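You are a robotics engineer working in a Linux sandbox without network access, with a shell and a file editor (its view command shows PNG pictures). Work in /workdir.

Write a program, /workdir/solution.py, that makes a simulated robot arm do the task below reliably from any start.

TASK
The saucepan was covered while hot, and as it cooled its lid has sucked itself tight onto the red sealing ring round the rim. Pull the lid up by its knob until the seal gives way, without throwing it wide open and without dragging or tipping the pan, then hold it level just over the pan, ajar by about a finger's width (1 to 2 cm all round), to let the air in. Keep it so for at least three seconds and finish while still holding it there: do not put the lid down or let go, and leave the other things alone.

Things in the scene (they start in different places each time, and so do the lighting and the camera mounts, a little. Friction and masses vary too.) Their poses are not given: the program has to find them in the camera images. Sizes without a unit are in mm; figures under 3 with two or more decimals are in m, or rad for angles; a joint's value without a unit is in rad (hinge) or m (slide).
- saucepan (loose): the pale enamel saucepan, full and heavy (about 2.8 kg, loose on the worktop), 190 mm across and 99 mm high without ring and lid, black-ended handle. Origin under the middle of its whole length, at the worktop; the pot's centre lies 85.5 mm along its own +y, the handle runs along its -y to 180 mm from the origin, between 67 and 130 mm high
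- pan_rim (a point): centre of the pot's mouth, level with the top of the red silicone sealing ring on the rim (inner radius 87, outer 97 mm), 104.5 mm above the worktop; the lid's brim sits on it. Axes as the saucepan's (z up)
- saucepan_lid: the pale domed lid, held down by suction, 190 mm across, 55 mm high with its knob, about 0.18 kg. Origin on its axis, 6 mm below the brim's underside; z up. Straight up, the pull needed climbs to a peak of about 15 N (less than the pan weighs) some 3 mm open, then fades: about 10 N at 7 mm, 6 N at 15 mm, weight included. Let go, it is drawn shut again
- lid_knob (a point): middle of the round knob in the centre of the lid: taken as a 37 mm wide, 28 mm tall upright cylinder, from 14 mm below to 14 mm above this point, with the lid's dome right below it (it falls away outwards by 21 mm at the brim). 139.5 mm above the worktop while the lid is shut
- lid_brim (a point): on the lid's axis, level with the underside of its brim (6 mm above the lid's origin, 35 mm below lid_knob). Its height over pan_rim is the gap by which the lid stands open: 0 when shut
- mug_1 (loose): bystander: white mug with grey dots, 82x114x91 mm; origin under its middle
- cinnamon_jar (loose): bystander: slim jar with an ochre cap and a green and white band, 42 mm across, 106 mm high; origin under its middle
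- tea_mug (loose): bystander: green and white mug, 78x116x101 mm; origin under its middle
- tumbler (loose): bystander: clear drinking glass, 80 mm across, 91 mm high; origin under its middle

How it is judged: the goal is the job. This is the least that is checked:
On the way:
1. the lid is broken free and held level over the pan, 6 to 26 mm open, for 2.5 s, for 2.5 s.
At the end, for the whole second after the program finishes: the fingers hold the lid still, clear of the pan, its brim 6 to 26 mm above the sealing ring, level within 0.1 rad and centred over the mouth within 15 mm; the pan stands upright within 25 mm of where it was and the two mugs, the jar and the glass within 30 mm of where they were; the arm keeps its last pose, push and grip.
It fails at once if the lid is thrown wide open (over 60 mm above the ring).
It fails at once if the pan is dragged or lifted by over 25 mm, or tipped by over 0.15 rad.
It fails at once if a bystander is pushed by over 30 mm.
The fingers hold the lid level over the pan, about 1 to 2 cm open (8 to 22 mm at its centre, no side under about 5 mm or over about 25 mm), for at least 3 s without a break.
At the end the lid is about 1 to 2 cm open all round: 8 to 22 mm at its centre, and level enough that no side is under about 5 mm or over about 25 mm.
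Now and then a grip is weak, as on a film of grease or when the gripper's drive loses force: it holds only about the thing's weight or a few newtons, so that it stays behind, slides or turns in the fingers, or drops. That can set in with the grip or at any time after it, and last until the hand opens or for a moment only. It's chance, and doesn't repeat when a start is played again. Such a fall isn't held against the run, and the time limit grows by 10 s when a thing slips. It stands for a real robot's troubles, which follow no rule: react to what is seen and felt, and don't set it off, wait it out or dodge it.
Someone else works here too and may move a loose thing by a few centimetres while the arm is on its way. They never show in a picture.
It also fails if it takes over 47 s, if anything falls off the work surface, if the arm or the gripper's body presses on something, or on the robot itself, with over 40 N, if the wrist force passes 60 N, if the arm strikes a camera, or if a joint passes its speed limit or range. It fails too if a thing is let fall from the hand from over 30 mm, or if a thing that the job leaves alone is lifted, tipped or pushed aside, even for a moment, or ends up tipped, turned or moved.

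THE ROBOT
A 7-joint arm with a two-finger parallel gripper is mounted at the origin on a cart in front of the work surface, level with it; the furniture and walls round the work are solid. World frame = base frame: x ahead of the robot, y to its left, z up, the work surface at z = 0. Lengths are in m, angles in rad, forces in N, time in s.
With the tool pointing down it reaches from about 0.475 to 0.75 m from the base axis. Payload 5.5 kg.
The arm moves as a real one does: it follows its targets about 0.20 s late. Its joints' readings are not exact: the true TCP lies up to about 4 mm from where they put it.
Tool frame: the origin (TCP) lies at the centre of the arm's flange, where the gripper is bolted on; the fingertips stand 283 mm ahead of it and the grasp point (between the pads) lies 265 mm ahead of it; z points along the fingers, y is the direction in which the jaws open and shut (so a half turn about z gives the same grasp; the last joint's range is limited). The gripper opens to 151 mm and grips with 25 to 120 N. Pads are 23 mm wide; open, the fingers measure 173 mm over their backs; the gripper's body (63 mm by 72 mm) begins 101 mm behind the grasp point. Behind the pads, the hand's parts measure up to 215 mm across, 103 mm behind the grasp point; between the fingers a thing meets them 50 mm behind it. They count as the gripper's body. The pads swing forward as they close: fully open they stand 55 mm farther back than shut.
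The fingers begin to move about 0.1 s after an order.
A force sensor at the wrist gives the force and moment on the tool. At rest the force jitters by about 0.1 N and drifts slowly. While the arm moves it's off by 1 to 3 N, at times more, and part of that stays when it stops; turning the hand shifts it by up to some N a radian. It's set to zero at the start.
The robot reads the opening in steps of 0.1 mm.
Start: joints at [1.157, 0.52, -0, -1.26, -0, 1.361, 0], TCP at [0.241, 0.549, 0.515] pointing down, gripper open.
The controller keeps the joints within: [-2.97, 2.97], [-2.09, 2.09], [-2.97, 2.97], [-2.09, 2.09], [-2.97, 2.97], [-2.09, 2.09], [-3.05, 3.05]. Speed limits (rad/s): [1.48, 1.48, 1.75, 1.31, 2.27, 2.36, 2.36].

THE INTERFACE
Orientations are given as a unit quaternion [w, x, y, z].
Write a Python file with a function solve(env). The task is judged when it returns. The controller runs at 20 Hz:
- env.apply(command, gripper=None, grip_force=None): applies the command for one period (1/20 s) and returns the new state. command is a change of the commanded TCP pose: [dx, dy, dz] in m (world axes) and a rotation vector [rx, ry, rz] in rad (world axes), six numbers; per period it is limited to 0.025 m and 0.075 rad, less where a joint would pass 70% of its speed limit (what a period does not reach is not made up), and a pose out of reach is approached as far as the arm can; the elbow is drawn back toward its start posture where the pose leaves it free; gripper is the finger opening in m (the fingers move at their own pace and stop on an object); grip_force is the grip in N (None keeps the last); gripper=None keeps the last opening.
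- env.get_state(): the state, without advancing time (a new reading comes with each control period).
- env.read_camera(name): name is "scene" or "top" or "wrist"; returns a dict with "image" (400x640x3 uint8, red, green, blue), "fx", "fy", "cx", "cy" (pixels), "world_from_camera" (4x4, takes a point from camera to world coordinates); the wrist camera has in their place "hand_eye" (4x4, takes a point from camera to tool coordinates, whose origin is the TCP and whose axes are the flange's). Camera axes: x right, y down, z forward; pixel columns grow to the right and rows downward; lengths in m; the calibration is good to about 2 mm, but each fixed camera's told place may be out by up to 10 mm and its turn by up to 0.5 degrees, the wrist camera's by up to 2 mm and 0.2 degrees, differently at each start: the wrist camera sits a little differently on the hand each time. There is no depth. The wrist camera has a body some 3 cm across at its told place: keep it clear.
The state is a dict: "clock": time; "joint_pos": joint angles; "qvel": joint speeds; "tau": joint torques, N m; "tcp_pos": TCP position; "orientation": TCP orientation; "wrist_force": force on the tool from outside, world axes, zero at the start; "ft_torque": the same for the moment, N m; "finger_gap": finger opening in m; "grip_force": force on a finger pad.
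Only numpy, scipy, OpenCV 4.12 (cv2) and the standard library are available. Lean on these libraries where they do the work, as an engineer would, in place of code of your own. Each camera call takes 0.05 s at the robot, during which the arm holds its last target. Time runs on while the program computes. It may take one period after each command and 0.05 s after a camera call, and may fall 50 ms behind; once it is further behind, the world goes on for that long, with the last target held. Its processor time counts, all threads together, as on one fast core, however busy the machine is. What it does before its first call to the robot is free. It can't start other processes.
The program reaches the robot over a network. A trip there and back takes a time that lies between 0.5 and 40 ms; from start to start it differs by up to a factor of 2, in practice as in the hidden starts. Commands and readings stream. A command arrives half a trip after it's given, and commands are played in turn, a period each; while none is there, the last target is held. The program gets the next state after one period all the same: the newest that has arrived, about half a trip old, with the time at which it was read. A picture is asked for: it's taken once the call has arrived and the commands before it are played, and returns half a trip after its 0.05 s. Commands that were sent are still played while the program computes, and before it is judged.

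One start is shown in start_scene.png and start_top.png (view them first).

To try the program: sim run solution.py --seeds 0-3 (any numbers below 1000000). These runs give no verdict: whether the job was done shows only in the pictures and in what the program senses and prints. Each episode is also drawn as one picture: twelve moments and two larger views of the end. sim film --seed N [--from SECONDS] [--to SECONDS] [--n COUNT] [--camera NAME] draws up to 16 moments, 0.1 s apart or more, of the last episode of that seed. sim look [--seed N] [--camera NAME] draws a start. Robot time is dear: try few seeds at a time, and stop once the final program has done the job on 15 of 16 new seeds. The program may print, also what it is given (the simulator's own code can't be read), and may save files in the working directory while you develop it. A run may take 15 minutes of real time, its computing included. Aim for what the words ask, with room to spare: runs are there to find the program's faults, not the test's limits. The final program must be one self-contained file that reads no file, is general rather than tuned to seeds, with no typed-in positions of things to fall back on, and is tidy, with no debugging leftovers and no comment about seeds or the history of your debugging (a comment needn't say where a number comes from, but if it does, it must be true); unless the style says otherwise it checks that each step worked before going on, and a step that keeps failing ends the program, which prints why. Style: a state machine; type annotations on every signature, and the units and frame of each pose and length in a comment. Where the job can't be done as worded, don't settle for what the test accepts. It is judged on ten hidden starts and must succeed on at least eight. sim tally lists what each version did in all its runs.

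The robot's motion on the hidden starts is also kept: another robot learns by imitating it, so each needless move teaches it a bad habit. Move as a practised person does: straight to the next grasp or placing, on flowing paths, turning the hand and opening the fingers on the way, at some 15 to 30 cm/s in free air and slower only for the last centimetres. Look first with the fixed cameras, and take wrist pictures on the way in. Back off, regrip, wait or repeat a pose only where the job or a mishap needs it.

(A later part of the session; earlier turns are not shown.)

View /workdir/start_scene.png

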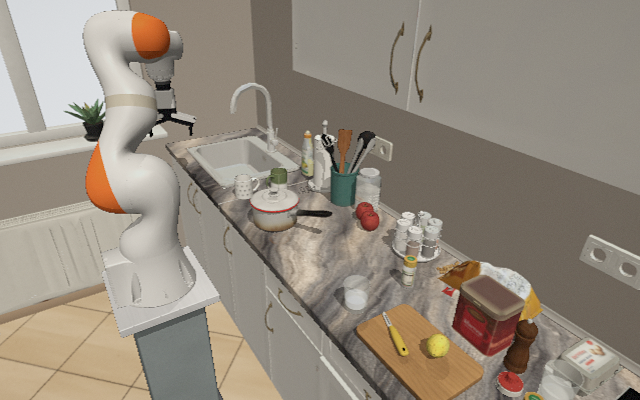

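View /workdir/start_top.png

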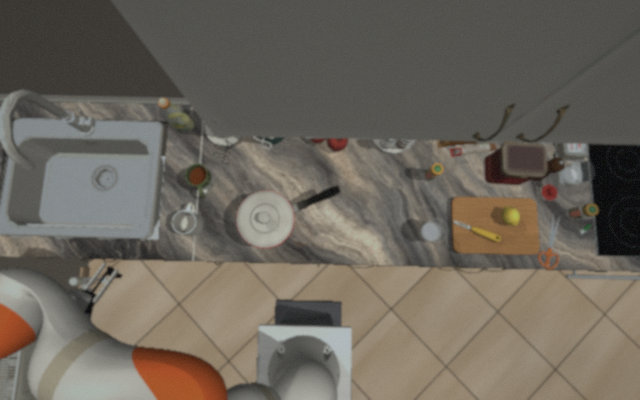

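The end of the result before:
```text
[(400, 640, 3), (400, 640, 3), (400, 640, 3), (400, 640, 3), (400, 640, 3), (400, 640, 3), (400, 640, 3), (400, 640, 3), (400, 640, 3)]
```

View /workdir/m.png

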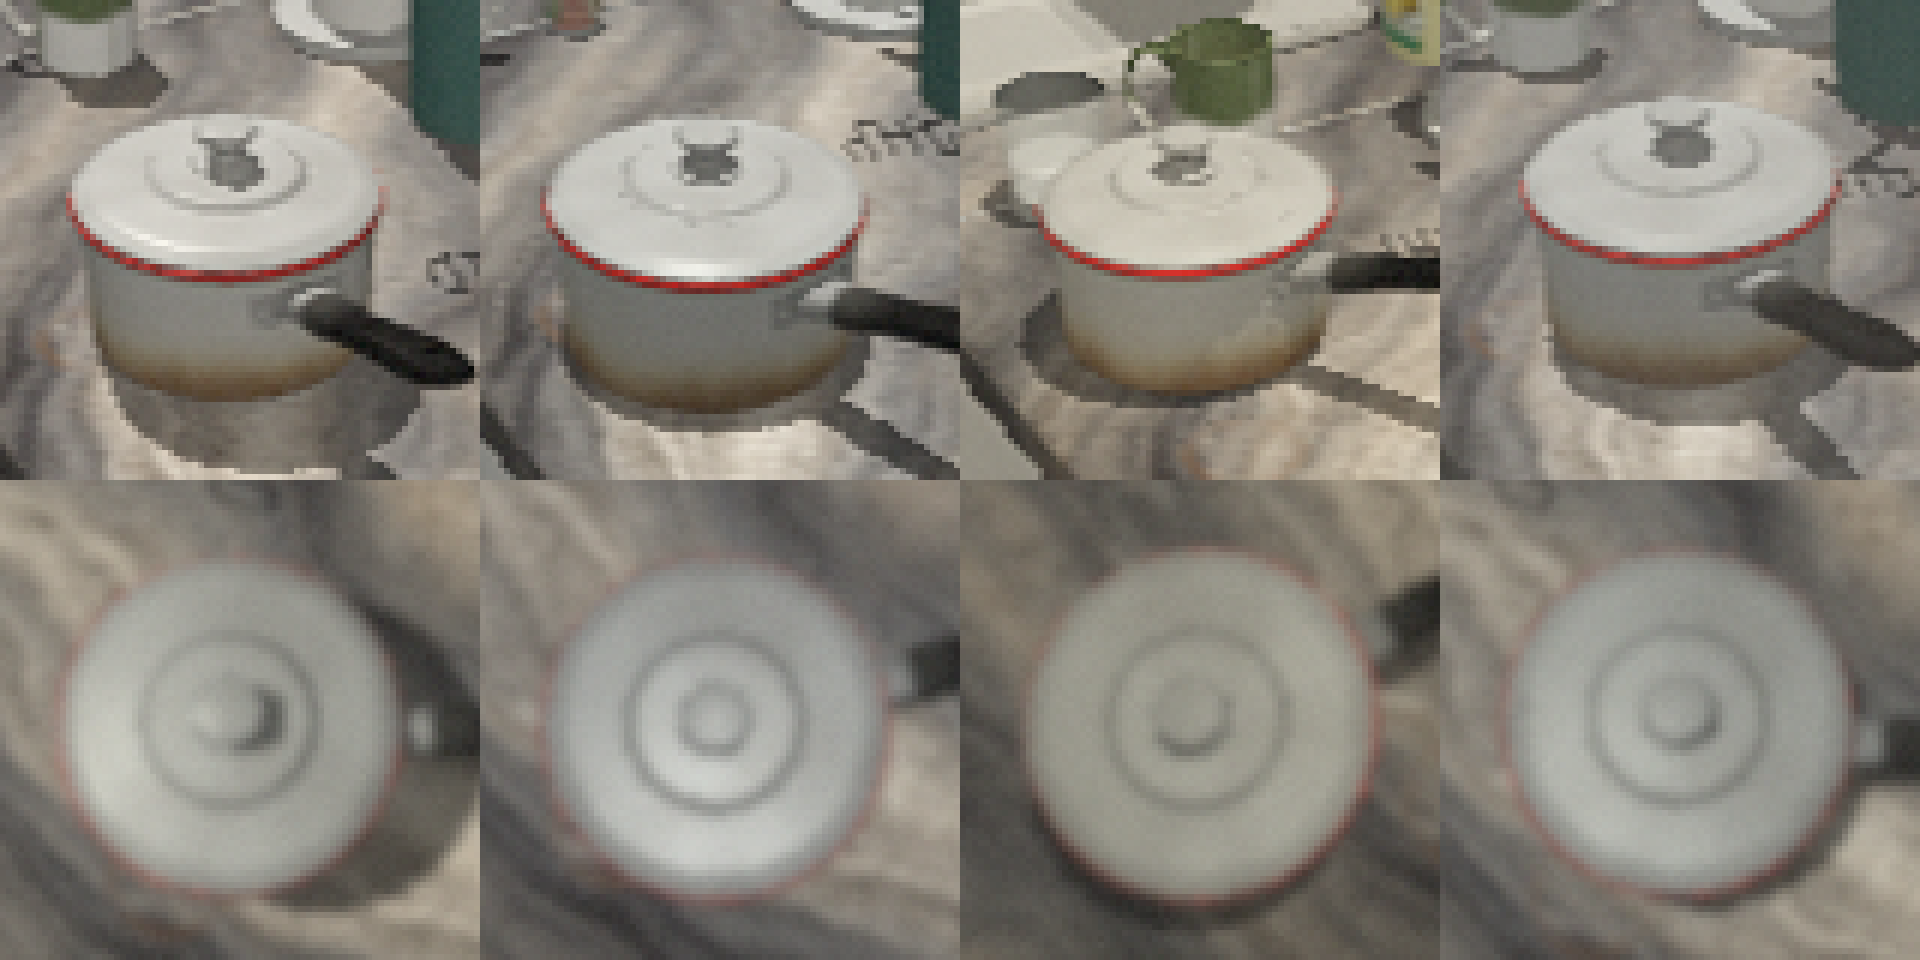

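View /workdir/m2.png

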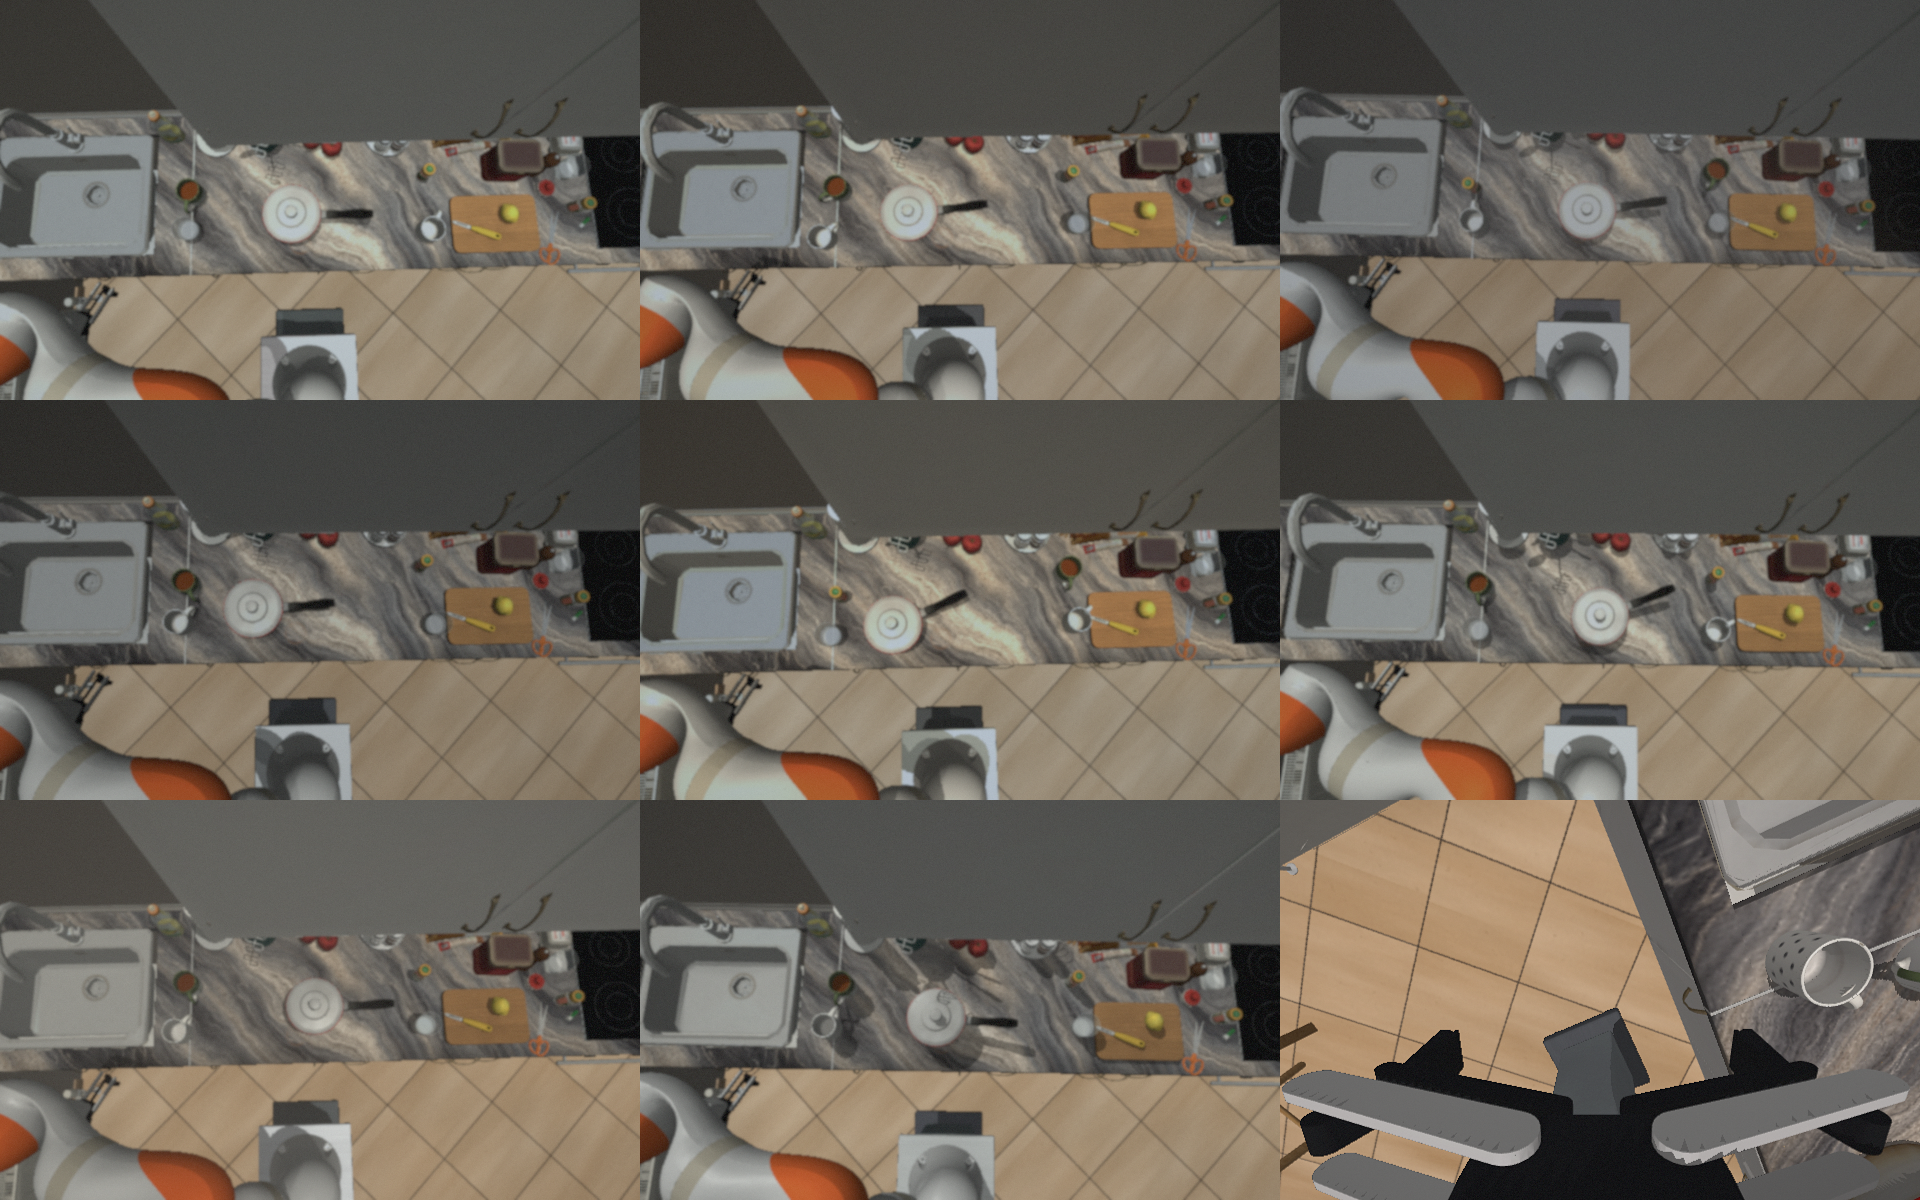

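```bash
cd /workdir; cat > t1.py <<'E'
import pickle,glob,cv2,numpy as np,time
def redness(im):
    f=im.astype(np.float32)
    r,g,b=f[...,0],f[...,1],f[...,2]
    return (r-g-np.maximum(g-b,0))/(r+g+b+30)
def ridge(im):
    return cv2.morphologyEx(redness(im),cv2.MORPH_TOPHAT,np.ones((5,5),np.uint8))
R=[]
for f in sorted(glob.glob('d/start*.pkl')):
    d=pickle.load(open(f,'rb'));row=[]
    for n in('scene','top'):
        c=d[n];t=time.time();T=np.linalg.inv(c['world_from_camera'])
        K=np.array([[c['fx'],0,c['cx']],[0,c['fy'],c['cy']],[0,0,1]])
        s=.002;o=np.array([.25,-.6])
        H=K@T[:3]@np.array([[s,0,o[0]],[0,s,o[1]],[0,0,.103],[0,0,1]])
        w=cv2.warpPerspective(np.minimum(ridge(c['image']),.05 if n=='top' else .1),H,(330,600),flags=cv2.INTER_LINEAR|cv2.WARP_INVERSE_MAP)
        g=np.arange(-60,61)*s;rr=np.hypot(*np.meshgrid(g,g))
        k=np.exp(-.5*((rr-.097)/.003)**2);k/=k.sum();k2=np.exp(-.5*((rr-.080)/.004)**2)+np.exp(-.5*((rr-.112)/.003)**2);k-=k2/k2.sum()
        sc=cv2.filter2D(w,-1,k.astype(np.float32))
        _,m,_,l=cv2.minMaxLoc(sc);s2=sc.copy();cv2.circle(s2,l,15,0,-1)
        print(n,o+s*np.array(l),m,s2.max(),time.time()-t)
        row+=[w/w.max()*255,np.clip(sc/m,0,1)*255]
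    R.append(np.hstack(row))
cv2.imwrite('m.png',np.vstack(R[:2]).astype(np.uint8))
E
python3 t1.py
```

View /workdir/m.png

```text
scene [ 0.532 -0.004] 0.03537403792142868 0.0112747075 0.024569034576416016
top [ 0.542 -0.016] 0.01885930448770523 0.0041444195 0.015316486358642578
scene [ 0.498 -0.042] 0.034442607313394547 0.011242679 0.015118122100830078
top [ 0.506 -0.046] 0.018408989533782005 0.004447502 0.013512611389160156
scene [0.502 0.166] 0.03641258552670479 0.009766027 0.015236616134643555
top [0.49  0.174] 0.02359112910926342 0.004881773 0.013456583023071289
scene [ 0.556 -0.016] 0.03524238243699074 0.008358142 0.014799833297729492
top [ 0.554 -0.028] 0.020844874903559685 0.0046059475 0.013362646102905273
```

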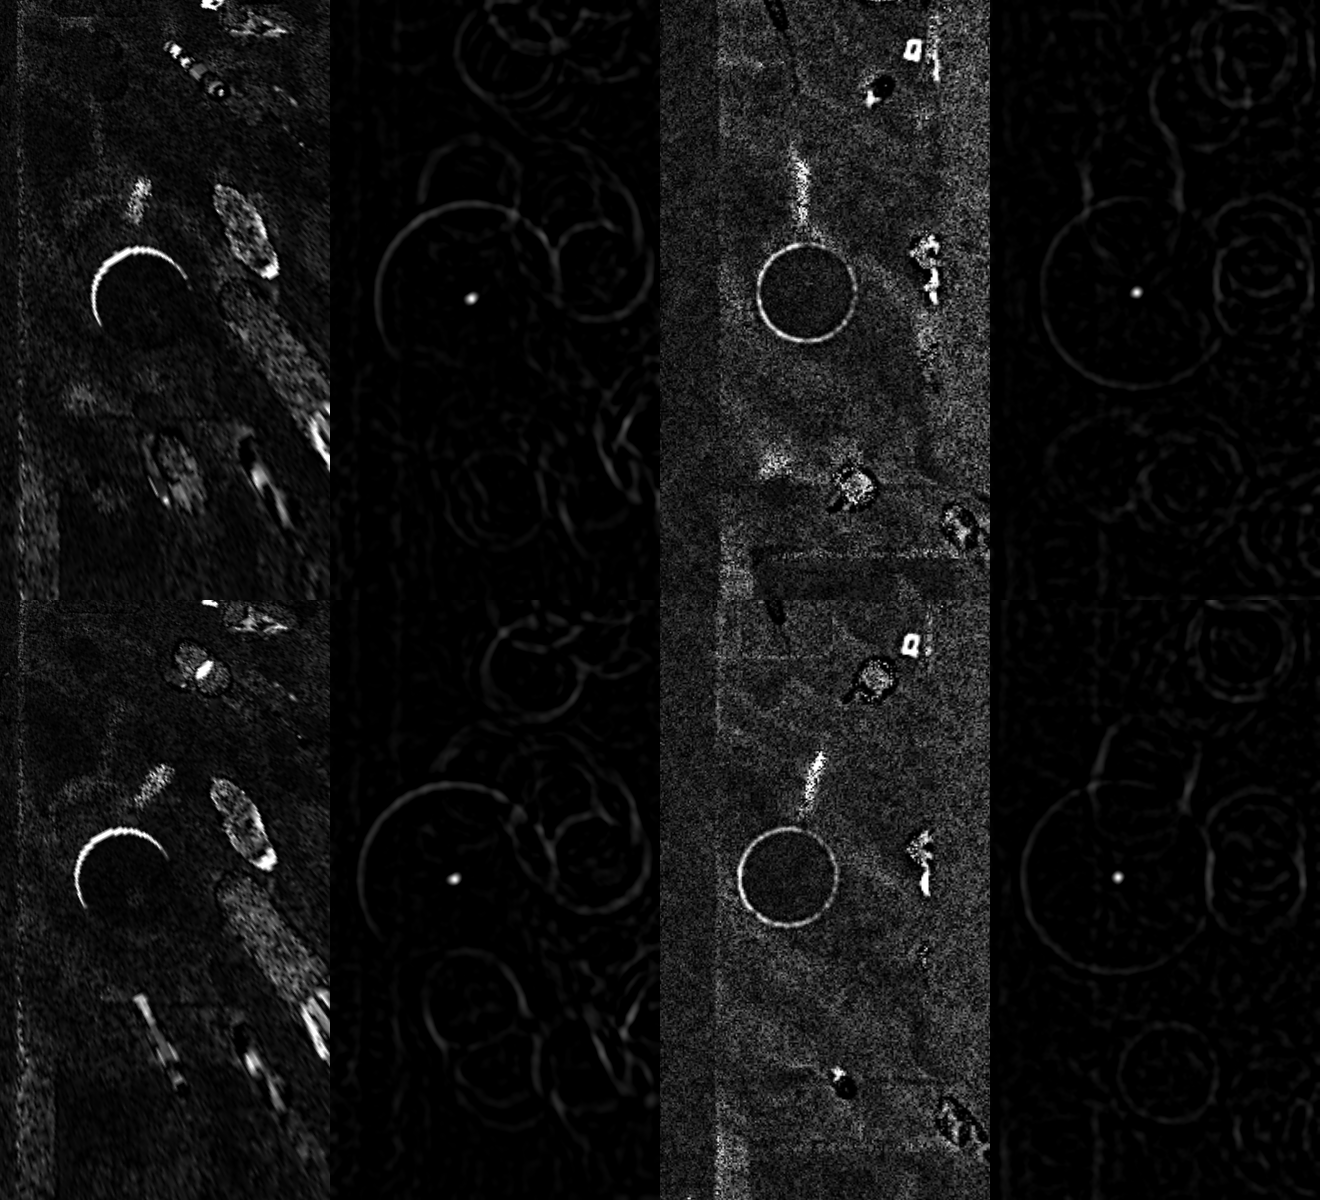

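```bash
cd /workdir; cat > probe2.py <<'E'
import numpy as np, pickle, time, cv2
from scipy.spatial.transform import Rotation as Rot
def redness(im):
    f=im.astype(np.float32)
    r,g,b=f[...,0],f[...,1],f[...,2]
    return (r-g-np.maximum(g-b,0))/(r+g+b+30)
def find(c,W):
    T=np.linalg.inv(W)
    K=np.array([[c['fx'],0,c['cx']],[0,c['fy'],c['cy']],[0,0,1]])
    s=.002;o=np.array([.25,-.6])
    H=K@T[:3]@np.array([[s,0,o[0]],[0,s,o[1]],[0,0,.103],[0,0,1]])
    rd=cv2.morphologyEx(redness(c['image']),cv2.MORPH_TOPHAT,np.ones((7,7),np.uint8))
    w=cv2.warpPerspective(np.minimum(rd,.07),H,(330,600),flags=cv2.INTER_LINEAR|cv2.WARP_INVERSE_MAP)
    g=np.arange(-60,61)*s;rr=np.hypot(*np.meshgrid(g,g))
    k=np.exp(-.5*((rr-.097)/.003)**2);k/=k.sum();k2=np.exp(-.5*((rr-.080)/.004)**2)+np.exp(-.5*((rr-.112)/.003)**2);k-=k2/k2.sum()
    sc=cv2.filter2D(w,-1,k.astype(np.float32))
    _,m,_,l=cv2.minMaxLoc(sc)
    return o+s*np.array(l),m
def solve(env):
    S=[];P=[]
    s=env.get_state()
    def pic(n,tag):
        a=env.get_state();c=env.read_camera(n);b=env.get_state();P.append((n,tag,a,c,b));return c
    def pose(s):
        T=np.eye(4);T[:3,:3]=Rot.from_quat(s['orientation'],scalar_first=True).as_matrix();T[:3,3]=s['tcp_pos'];return T
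    c=pic('top','start');xy,m=find(c,c['world_from_camera']);print(xy,m);pic('scene','start')
    cmd=np.r_[s['tcp_pos'],np.arctan2(s['tcp_pos'][1],s['tcp_pos'][0])]
    def go(goal,T,g=None,every=0,tag='',gf=None):
        nonlocal cmd
        a=cmd.copy();n=int(T*20)
        for i in range(1,n+1):
            u=i/n;p=a+(goal-a)*(u*u*(3-2*u));d=p-cmd;cmd=p
            st=env.apply([*d[:3],0,0,d[3]],g,gf);S.append((cmd.copy(),st))
            if every and i%every==0: pic('wrist',tag)
    yaw=np.arctan2(xy[1],xy[0])
    go(np.r_[xy,.50,yaw],2.8,.075,7,'travel')
    go(cmd,.6);c=pic('wrist','h50');xy2,m=find(c,pose(env.get_state())@c['hand_eye']);print(xy2,m)
    if np.linalg.norm(xy2-xy)<.06: xy=xy2
    go(np.r_[xy,.455,yaw],.6);go(cmd,.6);c=pic('wrist','h455');print(find(c,pose(env.get_state())@c['hand_eye']))
    go(np.r_[xy,.412,yaw],.8,None,4,'down');go(cmd,.6);c=pic('wrist','h412');pic('scene','h412');print(find(c,pose(env.get_state())@c['hand_eye']))
    go(cmd,1.5,0.0,gf=60);pic('wrist','grip');pic('scene','grip');pic('top','grip')
    for dz in (.005,.005,.005,.005,-.005):
        go(cmd+[0,0,dz,0],.5);go(cmd,.5);pic('wrist','lift');pic('scene','lift')
    go(cmd,2);pic('wrist','end');pic('scene','end');pic('top','end')
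    pickle.dump((S,P),open(f'd/p2_{time.time_ns()}.pkl','wb'))
E
sim run probe2.py --seeds 0; cat > v2.py <<'E'
import pickle,glob,cv2,numpy as np
np.set_printoptions(precision=4,suppress=True,linewidth=200)
S,P=pickle.load(open(sorted(glob.glob('d/p2*'))[-1],'rb'))
for c,s in S[40::2]: print(round(s['clock'],3),c[:3],(s['tcp_pos']-c[:3])*1e3,s['wrist_force'].round(1),s['ft_torque'].round(2),round(s['finger_gap'],4),round(s['grip_force'],1))
for n,t,a,c,b in P: print(n,t,a['clock'],b['clock'],list(c))
W=[c['image'][...,::-1] for n,t,a,c,b in P if n=='wrist']
W=[W[i] for i in (3,4,5,6,7,8,9,14,15,16,18,19)]
cv2.imwrite('m.png',np.vstack([np.hstack(W[i:i+3]) for i in (0,3,6,9)]))
E
python3 v2.py
```

View /workdir/m.png

```text
seed 0: ran (17.88 s, 0.07 s of it while the program computed)
  peaks (forces smoothed over 0.04 s; joint_speed as a share of its limit): {'wrist_N': 18.81, 'joint_speed': 0.35}
  printed:
    [ 0.554 -0.028] 0.02489280141890049
    [ 0.542 -0.026] 0.008717453107237816
    (array([ 0.542, -0.026]), 0.009091222658753395)
    (array([ 0.436, -0.158]), 0.008626463823020458)
seed 0 drawn, picture: /workdir/pics/film_5_0.png
1 run
2.467 [0.4987 0.0741 0.5027] [-26.7198  51.5888   1.3593] [ 1.3 -0.4 -0. ] [-0.01 -0.04 -0.02] 0.0751 0.0
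2.625 [0.5113 0.0509 0.5021] [-18.1754  35.6284   0.9839] [ 3.4 -4.4 -0.2] [-0.27 -0.19 -0.02] 0.0751 0.0
2.725 [0.5225 0.0301 0.5015] [-20.0148  38.411    1.0403] [ 1.7  0.  -1.1] [ 0.   -0.02 -0.02] 0.0751 0.0
2.825 [0.5324 0.0119 0.5011] [-19.7877  37.9345   1.0644] [ 1.3 -0.6  0.1] [-0.02 -0.04 -0.01] 0.0751 0.0
2.925 [ 0.5406 -0.0032  0.5007] [-17.8135  34.2161   0.9873] [ 2.7 -1.8 -0.2] [-0.07 -0.07 -0.02] 0.0751 0.0
3.083 [ 0.547  -0.015   0.5003] [-11.3542  21.6825   0.6438] [ 2.2 -1.   0.4] [-0.08 -0.06 -0.01] 0.0751 0.0
3.183 [ 0.5514 -0.0232  0.5001] [-10.0471  19.1202   0.5483] [ 1.5 -2.  -0.5] [-0.05 -0.05 -0.02] 0.0751 0.0
3.283 [ 0.5537 -0.0275  0.5   ] [-7.1308 13.5678  0.3892] [ 2.2 -2.2 -0.2] [-0.09 -0.08 -0.02] 0.0751 0.0
3.442 [ 0.554 -0.028  0.5  ] [-2.1155  4.0183  0.0976] [ 1.8 -2.2  0.2] [-0.11 -0.07 -0.01] 0.0751 0.0
3.542 [ 0.554 -0.028  0.5  ] [-0.8094  1.5199  0.0201] [ 1.8 -1.8 -0.5] [-0.07 -0.06 -0.01] 0.0751 0.0
3.642 [ 0.554 -0.028  0.5  ] [-0.2967  0.5573 -0.0042] [ 1.5 -1.7 -0.4] [-0.05 -0.05 -0.02] 0.0751 0.0
3.742 [ 0.554 -0.028  0.5  ] [-0.1044  0.2031 -0.0135] [ 1.5 -1.5 -0.2] [-0.04 -0.05 -0.01] 0.0751 0.0
3.842 [ 0.554 -0.028  0.5  ] [-0.0381  0.0698 -0.0131] [ 1.5 -1.5 -0.2] [-0.05 -0.05 -0.01] 0.0751 0.0
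3.942 [ 0.554 -0.028  0.5  ] [-0.0117  0.0225 -0.0149] [ 1.5 -1.4 -0.2] [-0.05 -0.05 -0.03] 0.0751 0.0
4.1 [ 0.5538 -0.028   0.4991] [ 0.233  -0.0393  0.8722] [ 1.5 -1.5 -0.2] [-0.04 -0.05 -0.01] 0.0751 0.0
4.2 [ 0.5521 -0.0277  0.493 ] [ 1.7849 -0.3082  6.6712] [ 1.8 -1.6  0.6] [-0.04 -0.06 -0.02] 0.0751 0.0
4.3 [ 0.5495 -0.0272  0.4831] [ 3.6996 -0.6377 13.8321] [ 2.1 -1.7  0.9] [-0.04 -0.08 -0.01] 0.0751 0.0
4.4 [ 0.5465 -0.0268  0.4719] [ 5.0778 -0.8639 18.7782] [ 1.4 -1.3  0.7] [-0.05 -0.07 -0.02] 0.0751 0.0
4.5 [ 0.5439 -0.0263  0.462 ] [ 5.3797 -0.918  19.7059] [ 1.8 -1.6 -0.1] [-0.05 -0.06 -0.02] 0.0751 0.0
4.6 [ 0.5422 -0.026   0.4559] [ 4.4186 -0.7557 16.0154] [ 1.9 -1.3 -0.3] [-0.05 -0.04 -0.02] 0.0751 0.0
4.7 [ 0.542 -0.026  0.455] [ 2.3727 -0.4112  8.4668] [ 1.3 -1.9 -0.7] [-0.04 -0.03 -0.02] 0.0751 0.0
4.8 [ 0.542 -0.026  0.455] [ 0.9679 -0.1685  3.4187] [ 1.2 -1.6 -1. ] [-0.03 -0.03 -0.02] 0.0751 0.0
4.9 [ 0.542 -0.026  0.455] [ 0.3682 -0.0671  1.2863] [ 1.6 -1.6 -0.3] [-0.04 -0.04 -0.03] 0.0751 0.0
5.0 [ 0.542 -0.026  0.455] [ 0.133  -0.0241  0.4636] [ 1.6 -1.6 -0.2] [-0.04 -0.05 -0.02] 0.0751 0.0
5.1 [ 0.542 -0.026  0.455] [ 0.0483 -0.0118  0.1612] [ 1.5 -1.5 -0.2] [-0.03 -0.05 -0.02] 0.0751 0.0
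5.2 [ 0.542 -0.026  0.455] [ 0.0177 -0.0094  0.0554] [ 1.5 -1.6 -0.1] [-0.04 -0.05 -0.02] 0.0751 0.0
5.367 [ 0.542  -0.026   0.4545] [ 0.0017 -0.0061  0.4873] [ 1.7 -1.6  0.1] [-0.05 -0.05 -0.02] 0.0751 0.0
5.467 [ 0.542 -0.026  0.451] [ 0.0068 -0.0081  3.7759] [ 1.5 -1.6  0.4] [-0.04 -0.05 -0.02] 0.0751 0.0
5.625 [ 0.542 -0.026  0.445] [ 0.014  -0.0051  6.6296] [ 1.4 -1.4 -0.2] [-0.04 -0.05 -0.02] 0.0751 0.0
5.725 [ 0.542  -0.026   0.4375] [ 0.0267 -0.0098 11.1102] [ 2.1 -1.9  1. ] [-0.04 -0.06 -0.03] 0.0751 0.0
5.892 [ 0.542  -0.026   0.4295] [ 0.0313 -0.0028 10.0743] [ 1.7 -2.1 -0.3] [-0.05 -0.06 -0.02] 0.0751 0.0
5.992 [ 0.542 -0.026  0.422] [ 0.0412 -0.0067 12.6789] [ 2.1 -1.1  0.7] [-0.05 -0.05 -0.02] 0.0751 0.0
6.15 [ 0.542 -0.026  0.416] [ 0.0356 -0.0029  9.0387] [ 1.5 -1.4 -0.5] [-0.04 -0.05 -0.02] 0.0751 0.0
6.25 [ 0.542  -0.026   0.4125] [ 0.0276 -0.0062  7.8925] [ 1.3 -1.7  0.1] [-0.04 -0.05 -0.02] 0.0751 0.0
6.417 [ 0.542 -0.026  0.412] [0.     0.0012 2.3995] [ 1.3 -1.5 -0.5] [-0.05 -0.05 -0.02] 0.0751 0.0
6.517 [ 0.542 -0.026  0.412] [-0.0061 -0.002   0.9075] [ 1.4 -1.7 -0.2] [-0.04 -0.05 -0.01] 0.0751 0.0
6.617 [ 0.542 -0.026  0.412] [-0.003   0.0001  0.331 ] [ 1.6 -1.4  0. ] [-0.04 -0.05 -0.03] 0.0751 0.0
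6.717 [ 0.542 -0.026  0.412] [-0.0023 -0.0034  0.1178] [ 1.6 -1.5  0.1] [-0.04 -0.05 -0.02] 0.0751 0.0
6.817 [ 0.542 -0.026  0.412] [-0.0009 -0.0047  0.0371] [ 1.6 -1.4 -0. ] [-0.04 -0.05 -0.02] 0.0751 0.0
6.917 [ 0.542 -0.026  0.412] [ 0.0003 -0.0042  0.0108] [ 1.5 -1.4  0.1] [-0.03 -0.04 -0.02] 0.0751 0.0
7.133 [ 0.542 -0.026  0.412] [-0.0001 -0.0063 -0.002 ] [ 1.5 -1.4  0. ] [-0.04 -0.05 -0.02] 0.0751 0.0
7.233 [ 0.542 -0.026  0.412] [ 0.0008 -0.0003 -0.0006] [ 1.6 -1.4 -0.1] [-0.03 -0.05 -0.02] 0.07 0.0
7.333 [ 0.542 -0.026  0.412] [ 0.0011  0.0012 -0.0003] [ 1.5 -1.4 -0.2] [-0.04 -0.04 -0.02] 0.054 0.0
7.433 [ 0.542 -0.026  0.412] [ 0.0021  0.0033 -0.0005] [1.2 5.  5. ] [ 2.07 -0.08 -0.02] 0.0381 2.7
7.533 [ 0.542 -0.026  0.412] [ 0.0252 -0.027   0.5137] [-2.3 -1.5 17.8] [-0.02  1.15 -0.02] 0.0343 59.3
7.633 [ 0.542 -0.026  0.412] [ 0.0201 -0.026   0.5161] [-2.3 -1.5 17.7] [-0.02  1.14 -0.02] 0.0343 59.3
7.733 [ 0.542 -0.026  0.412] [ 0.0189 -0.0246  0.5137] [-2.3 -1.4 17.6] [-0.02  1.13 -0.01] 0.0343 59.3
7.833 [ 0.542 -0.026  0.412] [ 0.0203 -0.0223  0.5152] [-2.3 -1.4 17.7] [-0.02  1.14 -0.02] 0.0343 59.3
7.933 [ 0.542 -0.026  0.412] [ 0.0204 -0.022   0.5141] [-2.2 -1.4 17.5] [-0.01  1.14 -0.  ] 0.0343 59.3
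8.033 [ 0.542 -0.026  0.412] [ 0.0197 -0.0202  0.5149] [-2.3 -1.5 17.6] [-0.    1.14 -0.01] 0.0343 59.3
8.133 [ 0.542 -0.026  0.412] [ 0.0201 -0.0193  0.5143] [-2.2 -1.4 17.4] [ 0.    1.14 -0.01] 0.0343 59.3
8.233 [ 0.542 -0.026  0.412] [ 0.0195 -0.0191  0.5158] [-2.2 -1.4 17.6] [ 0.    1.13 -0.01] 0.0343 59.3
8.333 [ 0.542 -0.026  0.412] [ 0.0177 -0.0173  0.5126] [-2.2 -1.5 17.5] [ 0.    1.14 -0.01] 0.0343 59.3
8.433 [ 0.542 -0.026  0.412] [ 0.0173 -0.0168  0.5132] [-2.3 -1.4 17.6] [ 0.01  1.13 -0.01] 0.0343 59.3
8.533 [ 0.542 -0.026  0.412] [ 0.0195 -0.0154  0.5149] [-2.3 -1.3 17.6] [ 0.01  1.14 -0.01] 0.0343 59.3
8.8 [ 0.542  -0.026   0.4121] [ 0.0201 -0.0149  0.3766] [-2.3 -1.3 17.6] [ 0.02  1.15 -0.01] 0.0343 59.3
8.9 [ 0.542  -0.026   0.4131] [ 0.0042 -0.0144 -0.5407] [-1.9 -1.4 14.5] [ 0.01  1.03 -0.02] 0.0343 59.3
9.0 [ 0.542  -0.026   0.4145] [-0.0063 -0.0038 -1.8029] [ 1.3 -1.6  0.3] [-0.02  0.07 -0.02] 0.0341 60.9
9.1 [ 0.542  -0.026   0.4159] [-0.0635  0.0039 -2.6764] [ 1.5 -1.5 -6.7] [-0.03 -0.03 -0.02] 0.0341 61.6
9.2 [ 0.542  -0.026   0.4169] [-0.135   0.012  -2.6192] [  1.7  -1.7 -12.3] [-0.05 -0.01 -0.02] 0.0339 62.2
9.3 [ 0.542 -0.026  0.417] [-0.1844  0.0126 -1.7546] [  1.6  -1.6 -14.9] [-0.03  0.01 -0.01] 0.0339 62.5
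9.4 [ 0.542 -0.026  0.417] [-0.1953  0.0118 -1.0753] [  1.6  -1.5 -15. ] [-0.04  0.01 -0.02] 0.0339 62.6
9.5 [ 0.542 -0.026  0.417] [-0.1957  0.0113 -0.7594] [  1.6  -1.6 -15. ] [-0.04  0.01 -0.03] 0.0339 62.6
9.6 [ 0.542 -0.026  0.417] [-0.1926  0.0155 -0.6311] [  1.7  -1.6 -14.7] [-0.04  0.01 -0.02] 0.0339 62.6
9.7 [ 0.542 -0.026  0.417] [-0.192   0.014  -0.5839] [  1.7  -1.7 -14.7] [-0.03  0.   -0.02] 0.0339 62.6
9.917 [ 0.542  -0.026   0.4171] [-0.1933  0.0109 -0.7008] [  1.6  -1.6 -14.7] [-0.04 -0.   -0.03] 0.0339 62.6
10.017 [ 0.542  -0.026   0.4181] [-0.1944  0.0123 -1.5825] [  1.5  -1.6 -14.8] [-0.04  0.   -0.01] 0.0339 62.6
10.117 [ 0.542  -0.026   0.4195] [-0.1928  0.0145 -2.583 ] [  1.9  -1.6 -14.3] [-0.04  0.   -0.02] 0.0339 62.6
10.217 [ 0.542  -0.026   0.4209] [-0.1764  0.0128 -3.0458] [  1.4  -1.5 -12.7] [-0.04 -0.   -0.02] 0.0339 62.6
10.317 [ 0.542  -0.026   0.4219] [-0.1471  0.0086 -2.6908] [  1.6  -1.9 -10.5] [-0.05 -0.01 -0.03] 0.0339 62.7
10.417 [ 0.542 -0.026  0.422] [-0.1173  0.0064 -1.5956] [ 1.6 -1.5 -8.7] [-0.04 -0.02 -0.02] 0.0339 62.9
10.517 [ 0.542 -0.026  0.422] [-0.1034  0.0056 -0.8264] [ 1.6 -1.5 -8. ] [-0.04 -0.01 -0.02] 0.0339 63.0
10.617 [ 0.542 -0.026  0.422] [-0.0976  0.0092 -0.4916] [ 1.6 -1.5 -7.7] [-0.04 -0.02 -0.02] 0.0339 63.0
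10.717 [ 0.542 -0.026  0.422] [-0.0997  0.004  -0.3686] [ 1.7 -1.5 -7.6] [-0.04 -0.02 -0.02] 0.0339 63.0
10.817 [ 0.542 -0.026  0.422] [-0.098   0.006  -0.3201] [ 1.6 -1.5 -7.7] [-0.04 -0.02 -0.02] 0.0339 63.0
11.033 [ 0.542  -0.026   0.4221] [-0.0982  0.0035 -0.4341] [ 1.6 -1.5 -7.6] [-0.03 -0.02 -0.02] 0.0339 63.0
11.133 [ 0.542  -0.026   0.4231] [-0.1003  0.0044 -1.3175] [ 1.6 -1.6 -7.7] [-0.03 -0.02 -0.02] 0.0339 63.0
11.233 [ 0.542  -0.026   0.4245] [-0.1006  0.0038 -2.324 ] [ 1.5 -1.3 -7.6] [-0.04 -0.01 -0.02] 0.0339 63.1
11.333 [ 0.542  -0.026   0.4259] [-0.0942  0.0057 -2.8103] [ 1.3 -1.6 -7.1] [-0.04 -0.02 -0.02] 0.0339 63.1
11.433 [ 0.542  -0.026   0.4269] [-0.0814  0.0049 -2.5039] [ 1.7 -1.6 -6.6] [-0.04 -0.03 -0.01] 0.0339 63.2
11.533 [ 0.542 -0.026  0.427] [-0.0712  0.0022 -1.4584] [ 1.5 -1.6 -5.6] [-0.03 -0.03 -0.03] 0.0339 63.2
11.633 [ 0.542 -0.026  0.427] [-0.0645  0.001  -0.7158] [ 1.5 -1.6 -5.1] [-0.03 -0.02 -0.03] 0.0339 63.3
11.733 [ 0.542 -0.026  0.427] [-0.0665  0.0054 -0.3961] [ 1.8 -1.6 -5.3] [-0.04 -0.03 -0.02] 0.0339 63.3
11.833 [ 0.542 -0.026  0.427] [-0.0652  0.0027 -0.272 ] [ 1.7 -1.5 -5.4] [-0.04 -0.03 -0.02] 0.0339 63.3
11.933 [ 0.542 -0.026  0.427] [-0.0684  0.0024 -0.2317] [ 1.8 -1.5 -5.4] [-0.05 -0.03 -0.01] 0.0339 63.3
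12.15 [ 0.542  -0.026   0.4271] [-0.0665  0.0001 -0.3473] [ 1.8 -1.5 -5.4] [-0.05 -0.03 -0.03] 0.0339 63.3
12.25 [ 0.542  -0.026   0.4281] [-0.0683  0.0017 -1.2309] [ 1.8 -1.4 -5.5] [-0.04 -0.03 -0.02] 0.0339 63.3
12.35 [ 0.542  -0.026   0.4295] [-0.07    0.0016 -2.2374] [ 1.8 -1.3 -5.4] [-0.04 -0.02 -0.02] 0.0339 63.3
12.45 [ 0.542  -0.026   0.4309] [-0.0674  0.0034 -2.7378] [ 1.4 -1.4 -5. ] [-0.04 -0.03 -0.01] 0.0339 63.3
12.55 [ 0.542  -0.026   0.4319] [-0.0601  0.004  -2.4423] [ 1.7 -1.3 -4.7] [-0.03 -0.03 -0.02] 0.0339 63.3
12.65 [ 0.542 -0.026  0.432] [-0.0552  0.0005 -1.4118] [ 1.7 -1.4 -4.4] [-0.04 -0.04 -0.02] 0.0339 63.4
12.75 [ 0.542 -0.026  0.432] [-0.0505  0.0007 -0.6777] [ 1.5 -1.5 -4.2] [-0.04 -0.03 -0.01] 0.0339 63.4
12.85 [ 0.542 -0.026  0.432] [-0.0517  0.0018 -0.3612] [ 1.7 -1.4 -4.4] [-0.03 -0.04 -0.02] 0.0339 63.4
12.95 [ 0.542 -0.026  0.432] [-0.0531  0.0005 -0.2402] [ 1.7 -1.5 -4.4] [-0.04 -0.03 -0.02] 0.0339 63.4
13.05 [ 0.542 -0.026  0.432] [-0.0545  0.0032 -0.1956] [ 1.8 -1.5 -4.4] [-0.04 -0.03 -0.02] 0.0339 63.4
13.267 [ 0.542  -0.026   0.4319] [-0.055   0.0001 -0.0358] [ 1.8 -1.5 -4.4] [-0.05 -0.04 -0.01] 0.0339 63.4
13.367 [ 0.542  -0.026   0.4309] [-0.0432  0.0032  0.8509] [ 1.8 -1.4 -4.3] [-0.03 -0.04 -0.01] 0.0339 63.4
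13.467 [ 0.542  -0.026   0.4295] [-0.0498  0.0044  1.8622] [ 1.5 -1.3 -4.2] [-0.04 -0.04 -0.02] 0.0339 63.4
13.567 [ 0.542  -0.026   0.4281] [-0.0503  0.0023  2.3634] [ 1.5 -1.3 -4.4] [-0.04 -0.03 -0.01] 0.0339 63.4
13.667 [ 0.542  -0.026   0.4271] [-0.0542  0.0011  2.0728] [ 1.7 -1.6 -4.7] [-0.04 -0.04 -0.01] 0.0339 63.4
13.767 [ 0.542 -0.026  0.427] [-0.0621  0.0004  1.04  ] [ 1.7 -1.6 -4.8] [-0.04 -0.04 -0.02] 0.0339 63.4
13.867 [ 0.542 -0.026  0.427] [-0.0682  0.0031  0.3027] [ 1.6 -1.5 -5.1] [-0.03 -0.03 -0.02] 0.0339 63.4
13.967 [ 0.542 -0.026  0.427] [-0.0689 -0.0001 -0.0139] [ 1.4 -1.5 -5. ] [-0.04 -0.02 -0.02] 0.0339 63.4
14.067 [ 0.542 -0.026  0.427] [-0.0665  0.0011 -0.1348] [ 1.5 -1.3 -5.1] [-0.03 -0.03 -0.02] 0.0339 63.4
14.167 [ 0.542 -0.026  0.427] [-0.0678  0.0036 -0.1788] [ 1.6 -1.3 -5.1] [-0.03 -0.02 -0.02] 0.0339 63.4
14.383 [ 0.542 -0.026  0.427] [-0.066   0.0012 -0.2007] [ 1.5 -1.4 -5.2] [-0.03 -0.03 -0.02] 0.0339 63.4
14.483 [ 0.542 -0.026  0.427] [-0.0651  0.003  -0.2032] [ 1.5 -1.4 -5.1] [-0.03 -0.02 -0.02] 0.0339 63.4
14.583 [ 0.542 -0.026  0.427] [-0.0681  0.0025 -0.2051] [ 1.6 -1.3 -5.2] [-0.04 -0.03 -0.01] 0.0339 63.4
14.683 [ 0.542 -0.026  0.427] [-0.0662  0.0049 -0.2038] [ 1.5 -1.4 -5.2] [-0.03 -0.02 -0.02] 0.0339 63.4
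14.783 [ 0.542 -0.026  0.427] [-0.0685 -0.0025 -0.2043] [ 1.5 -1.4 -5.1] [-0.04 -0.02 -0.02] 0.0339 63.4
14.883 [ 0.542 -0.026  0.427] [-0.067   0.0021 -0.2037] [ 1.5 -1.4 -5.2] [-0.04 -0.02 -0.02] 0.0339 63.4
14.983 [ 0.542 -0.026  0.427] [-0.0662  0.0037 -0.2056] [ 1.5 -1.4 -5.1] [-0.03 -0.03 -0.02] 0.0339 63.4
15.083 [ 0.542 -0.026  0.427] [-0.0667  0.0051 -0.2054] [ 1.5 -1.3 -5.1] [-0.04 -0.02 -0.02] 0.0339 63.4
15.183 [ 0.542 -0.026  0.427] [-0.0682  0.0016 -0.2051] [ 1.5 -1.4 -5.1] [-0.03 -0.03 -0.02] 0.0339 63.4
15.283 [ 0.542 -0.026  0.427] [-0.0677 -0.0002 -0.2051] [ 1.6 -1.4 -5.1] [-0.03 -0.03 -0.02] 0.0339 63.4
15.383 [ 0.542 -0.026  0.427] [-0.0669 -0.0007 -0.2053] [ 1.5 -1.5 -5.2] [-0.03 -0.02 -0.02] 0.0339 63.4
15.483 [ 0.542 -0.026  0.427] [-0.0683  0.0034 -0.2062] [ 1.5 -1.4 -5.1] [-0.04 -0.02 -0.01] 0.0339 63.4
15.583 [ 0.542 -0.026  0.427] [-0.0672  0.0038 -0.2054] [ 1.5 -1.4 -5.1] [-0.04 -0.04 -0.02] 0.0339 63.4
15.683 [ 0.542 -0.026  0.427] [-0.0661  0.0011 -0.2039] [ 1.7 -1.4 -5.2] [-0.04 -0.03 -0.02] 0.0339 63.4
15.783 [ 0.542 -0.026  0.427] [-0.0664 -0.0016 -0.2045] [ 1.6 -1.4 -5.1] [-0.03 -0.03 -0.03] 0.0339 63.4
15.883 [ 0.542 -0.026  0.427] [-0.0669  0.0013 -0.2033] [ 1.6 -1.5 -5.2] [-0.04 -0.03 -0.02] 0.0339 63.4
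15.983 [ 0.542 -0.026  0.427] [-0.0687  0.0015 -0.2074] [ 1.6 -1.4 -5.1] [-0.04 -0.02 -0.02] 0.0339 63.4
16.083 [ 0.542 -0.026  0.427] [-0.0663  0.002  -0.2039] [ 1.6 -1.5 -5.2] [-0.04 -0.03 -0.02] 0.0339 63.4
16.183 [ 0.542 -0.026  0.427] [-0.0662  0.0018 -0.2061] [ 1.5 -1.5 -5.1] [-0.03 -0.04 -0.02] 0.0339 63.4
16.283 [ 0.542 -0.026  0.427] [-0.0677  0.0012 -0.2059] [ 1.5 -1.4 -5.2] [-0.03 -0.03 -0.02] 0.0339 63.4
top start 0.0 0.0583 ['image', 'fx', 'fy', 'cx', 'cy', 'world_from_camera']
scene start 0.0583 0.1083 ['image', 'fx', 'fy', 'cx', 'cy', 'world_from_camera']
wrist travel 0.4583 0.525 ['image', 'fx', 'fy', 'cx', 'cy', 'hand_eye']
wrist travel 0.875 0.9333 ['image', 'fx', 'fy', 'cx', 'cy', 'hand_eye']
wrist travel 1.2833 1.35 ['image', 'fx', 'fy', 'cx', 'cy', 'hand_eye']
wrist travel 1.7 1.7583 ['image', 'fx', 'fy', 'cx', 'cy', 'hand_eye']
wrist travel 2.1083 2.1667 ['image', 'fx', 'fy', 'cx', 'cy', 'hand_eye']
wrist travel 2.5167 2.575 ['image', 'fx', 'fy', 'cx', 'cy', 'hand_eye']
wrist travel 2.925 2.9833 ['image', 'fx', 'fy', 'cx', 'cy', 'hand_eye']
wrist travel 3.3333 3.3917 ['image', 'fx', 'fy', 'cx', 'cy', 'hand_eye']
wrist h50 3.9917 4.05 ['image', 'fx', 'fy', 'cx', 'cy', 'hand_eye']
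wrist h455 5.25 5.3167 ['image', 'fx', 'fy', 'cx', 'cy', 'hand_eye']
wrist down 5.5167 5.575 ['image', 'fx', 'fy', 'cx', 'cy', 'hand_eye']
wrist down 5.775 5.8417 ['image', 'fx', 'fy', 'cx', 'cy', 'hand_eye']
wrist down 6.0417 6.1 ['image', 'fx', 'fy', 'cx', 'cy', 'hand_eye']
wrist down 6.3 6.3667 ['image', 'fx', 'fy', 'cx', 'cy', 'hand_eye']
wrist h412 6.9667 7.025 ['image', 'fx', 'fy', 'cx', 'cy', 'hand_eye']
scene h412 7.025 7.0833 ['image', 'fx', 'fy', 'cx', 'cy', 'world_from_camera']
wrist grip 8.5833 8.6417 ['image', 'fx', 'fy', 'cx', 'cy', 'hand_eye']
scene grip 8.6417 8.7 ['image', 'fx', 'fy', 'cx', 'cy', 'world_from_camera']
top grip 8.7 8.75 ['image', 'fx', 'fy', 'cx', 'cy', 'world_from_camera']
wrist lift 9.75 9.8083 ['image', 'fx', 'fy', 'cx', 'cy', 'hand_eye']
scene lift 9.8083 9.8667 ['image', 'fx', 'fy', 'cx', 'cy', 'world_from_camera']
wrist lift 10.8667 10.925 ['image', 'fx', 'fy', 'cx', 'cy', 'hand_eye']
scene lift 10.925 10.9833 ['image', 'fx', 'fy', 'cx', 'cy', 'world_from_camera']
wrist lift 11.9833 12.0417 ['image', 'fx', 'fy', 'cx', 'cy', 'hand_eye']
scene lift 12.0417 12.1 ['image', 'fx', 'fy', 'cx', 'cy', 'world_from_camera']
wrist lift 13.1 13.1583 ['image', 'fx', 'fy', 'cx', 'cy', 'hand_eye']
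scene lift 13.1583 13.2167 ['image', 'fx', 'fy', 'cx', 'cy', 'world_from_camera']
wrist lift 14.2167 14.275 ['image', 'fx', 'fy', 'cx', 'cy', 'hand_eye']
scene lift 14.275 14.3333 ['image', 'fx', 'fy', 'cx', 'cy', 'world_from_camera']
wrist end 16.3333 16.3917 ['image', 'fx', 'fy', 'cx', 'cy', 'hand_eye']
scene end 16.3917 16.45 ['image', 'fx', 'fy', 'cx', 'cy', 'world_from_camera']
top end 16.45 16.5083 ['image', 'fx', 'fy', 'cx', 'cy', 'world_from_camera']
```

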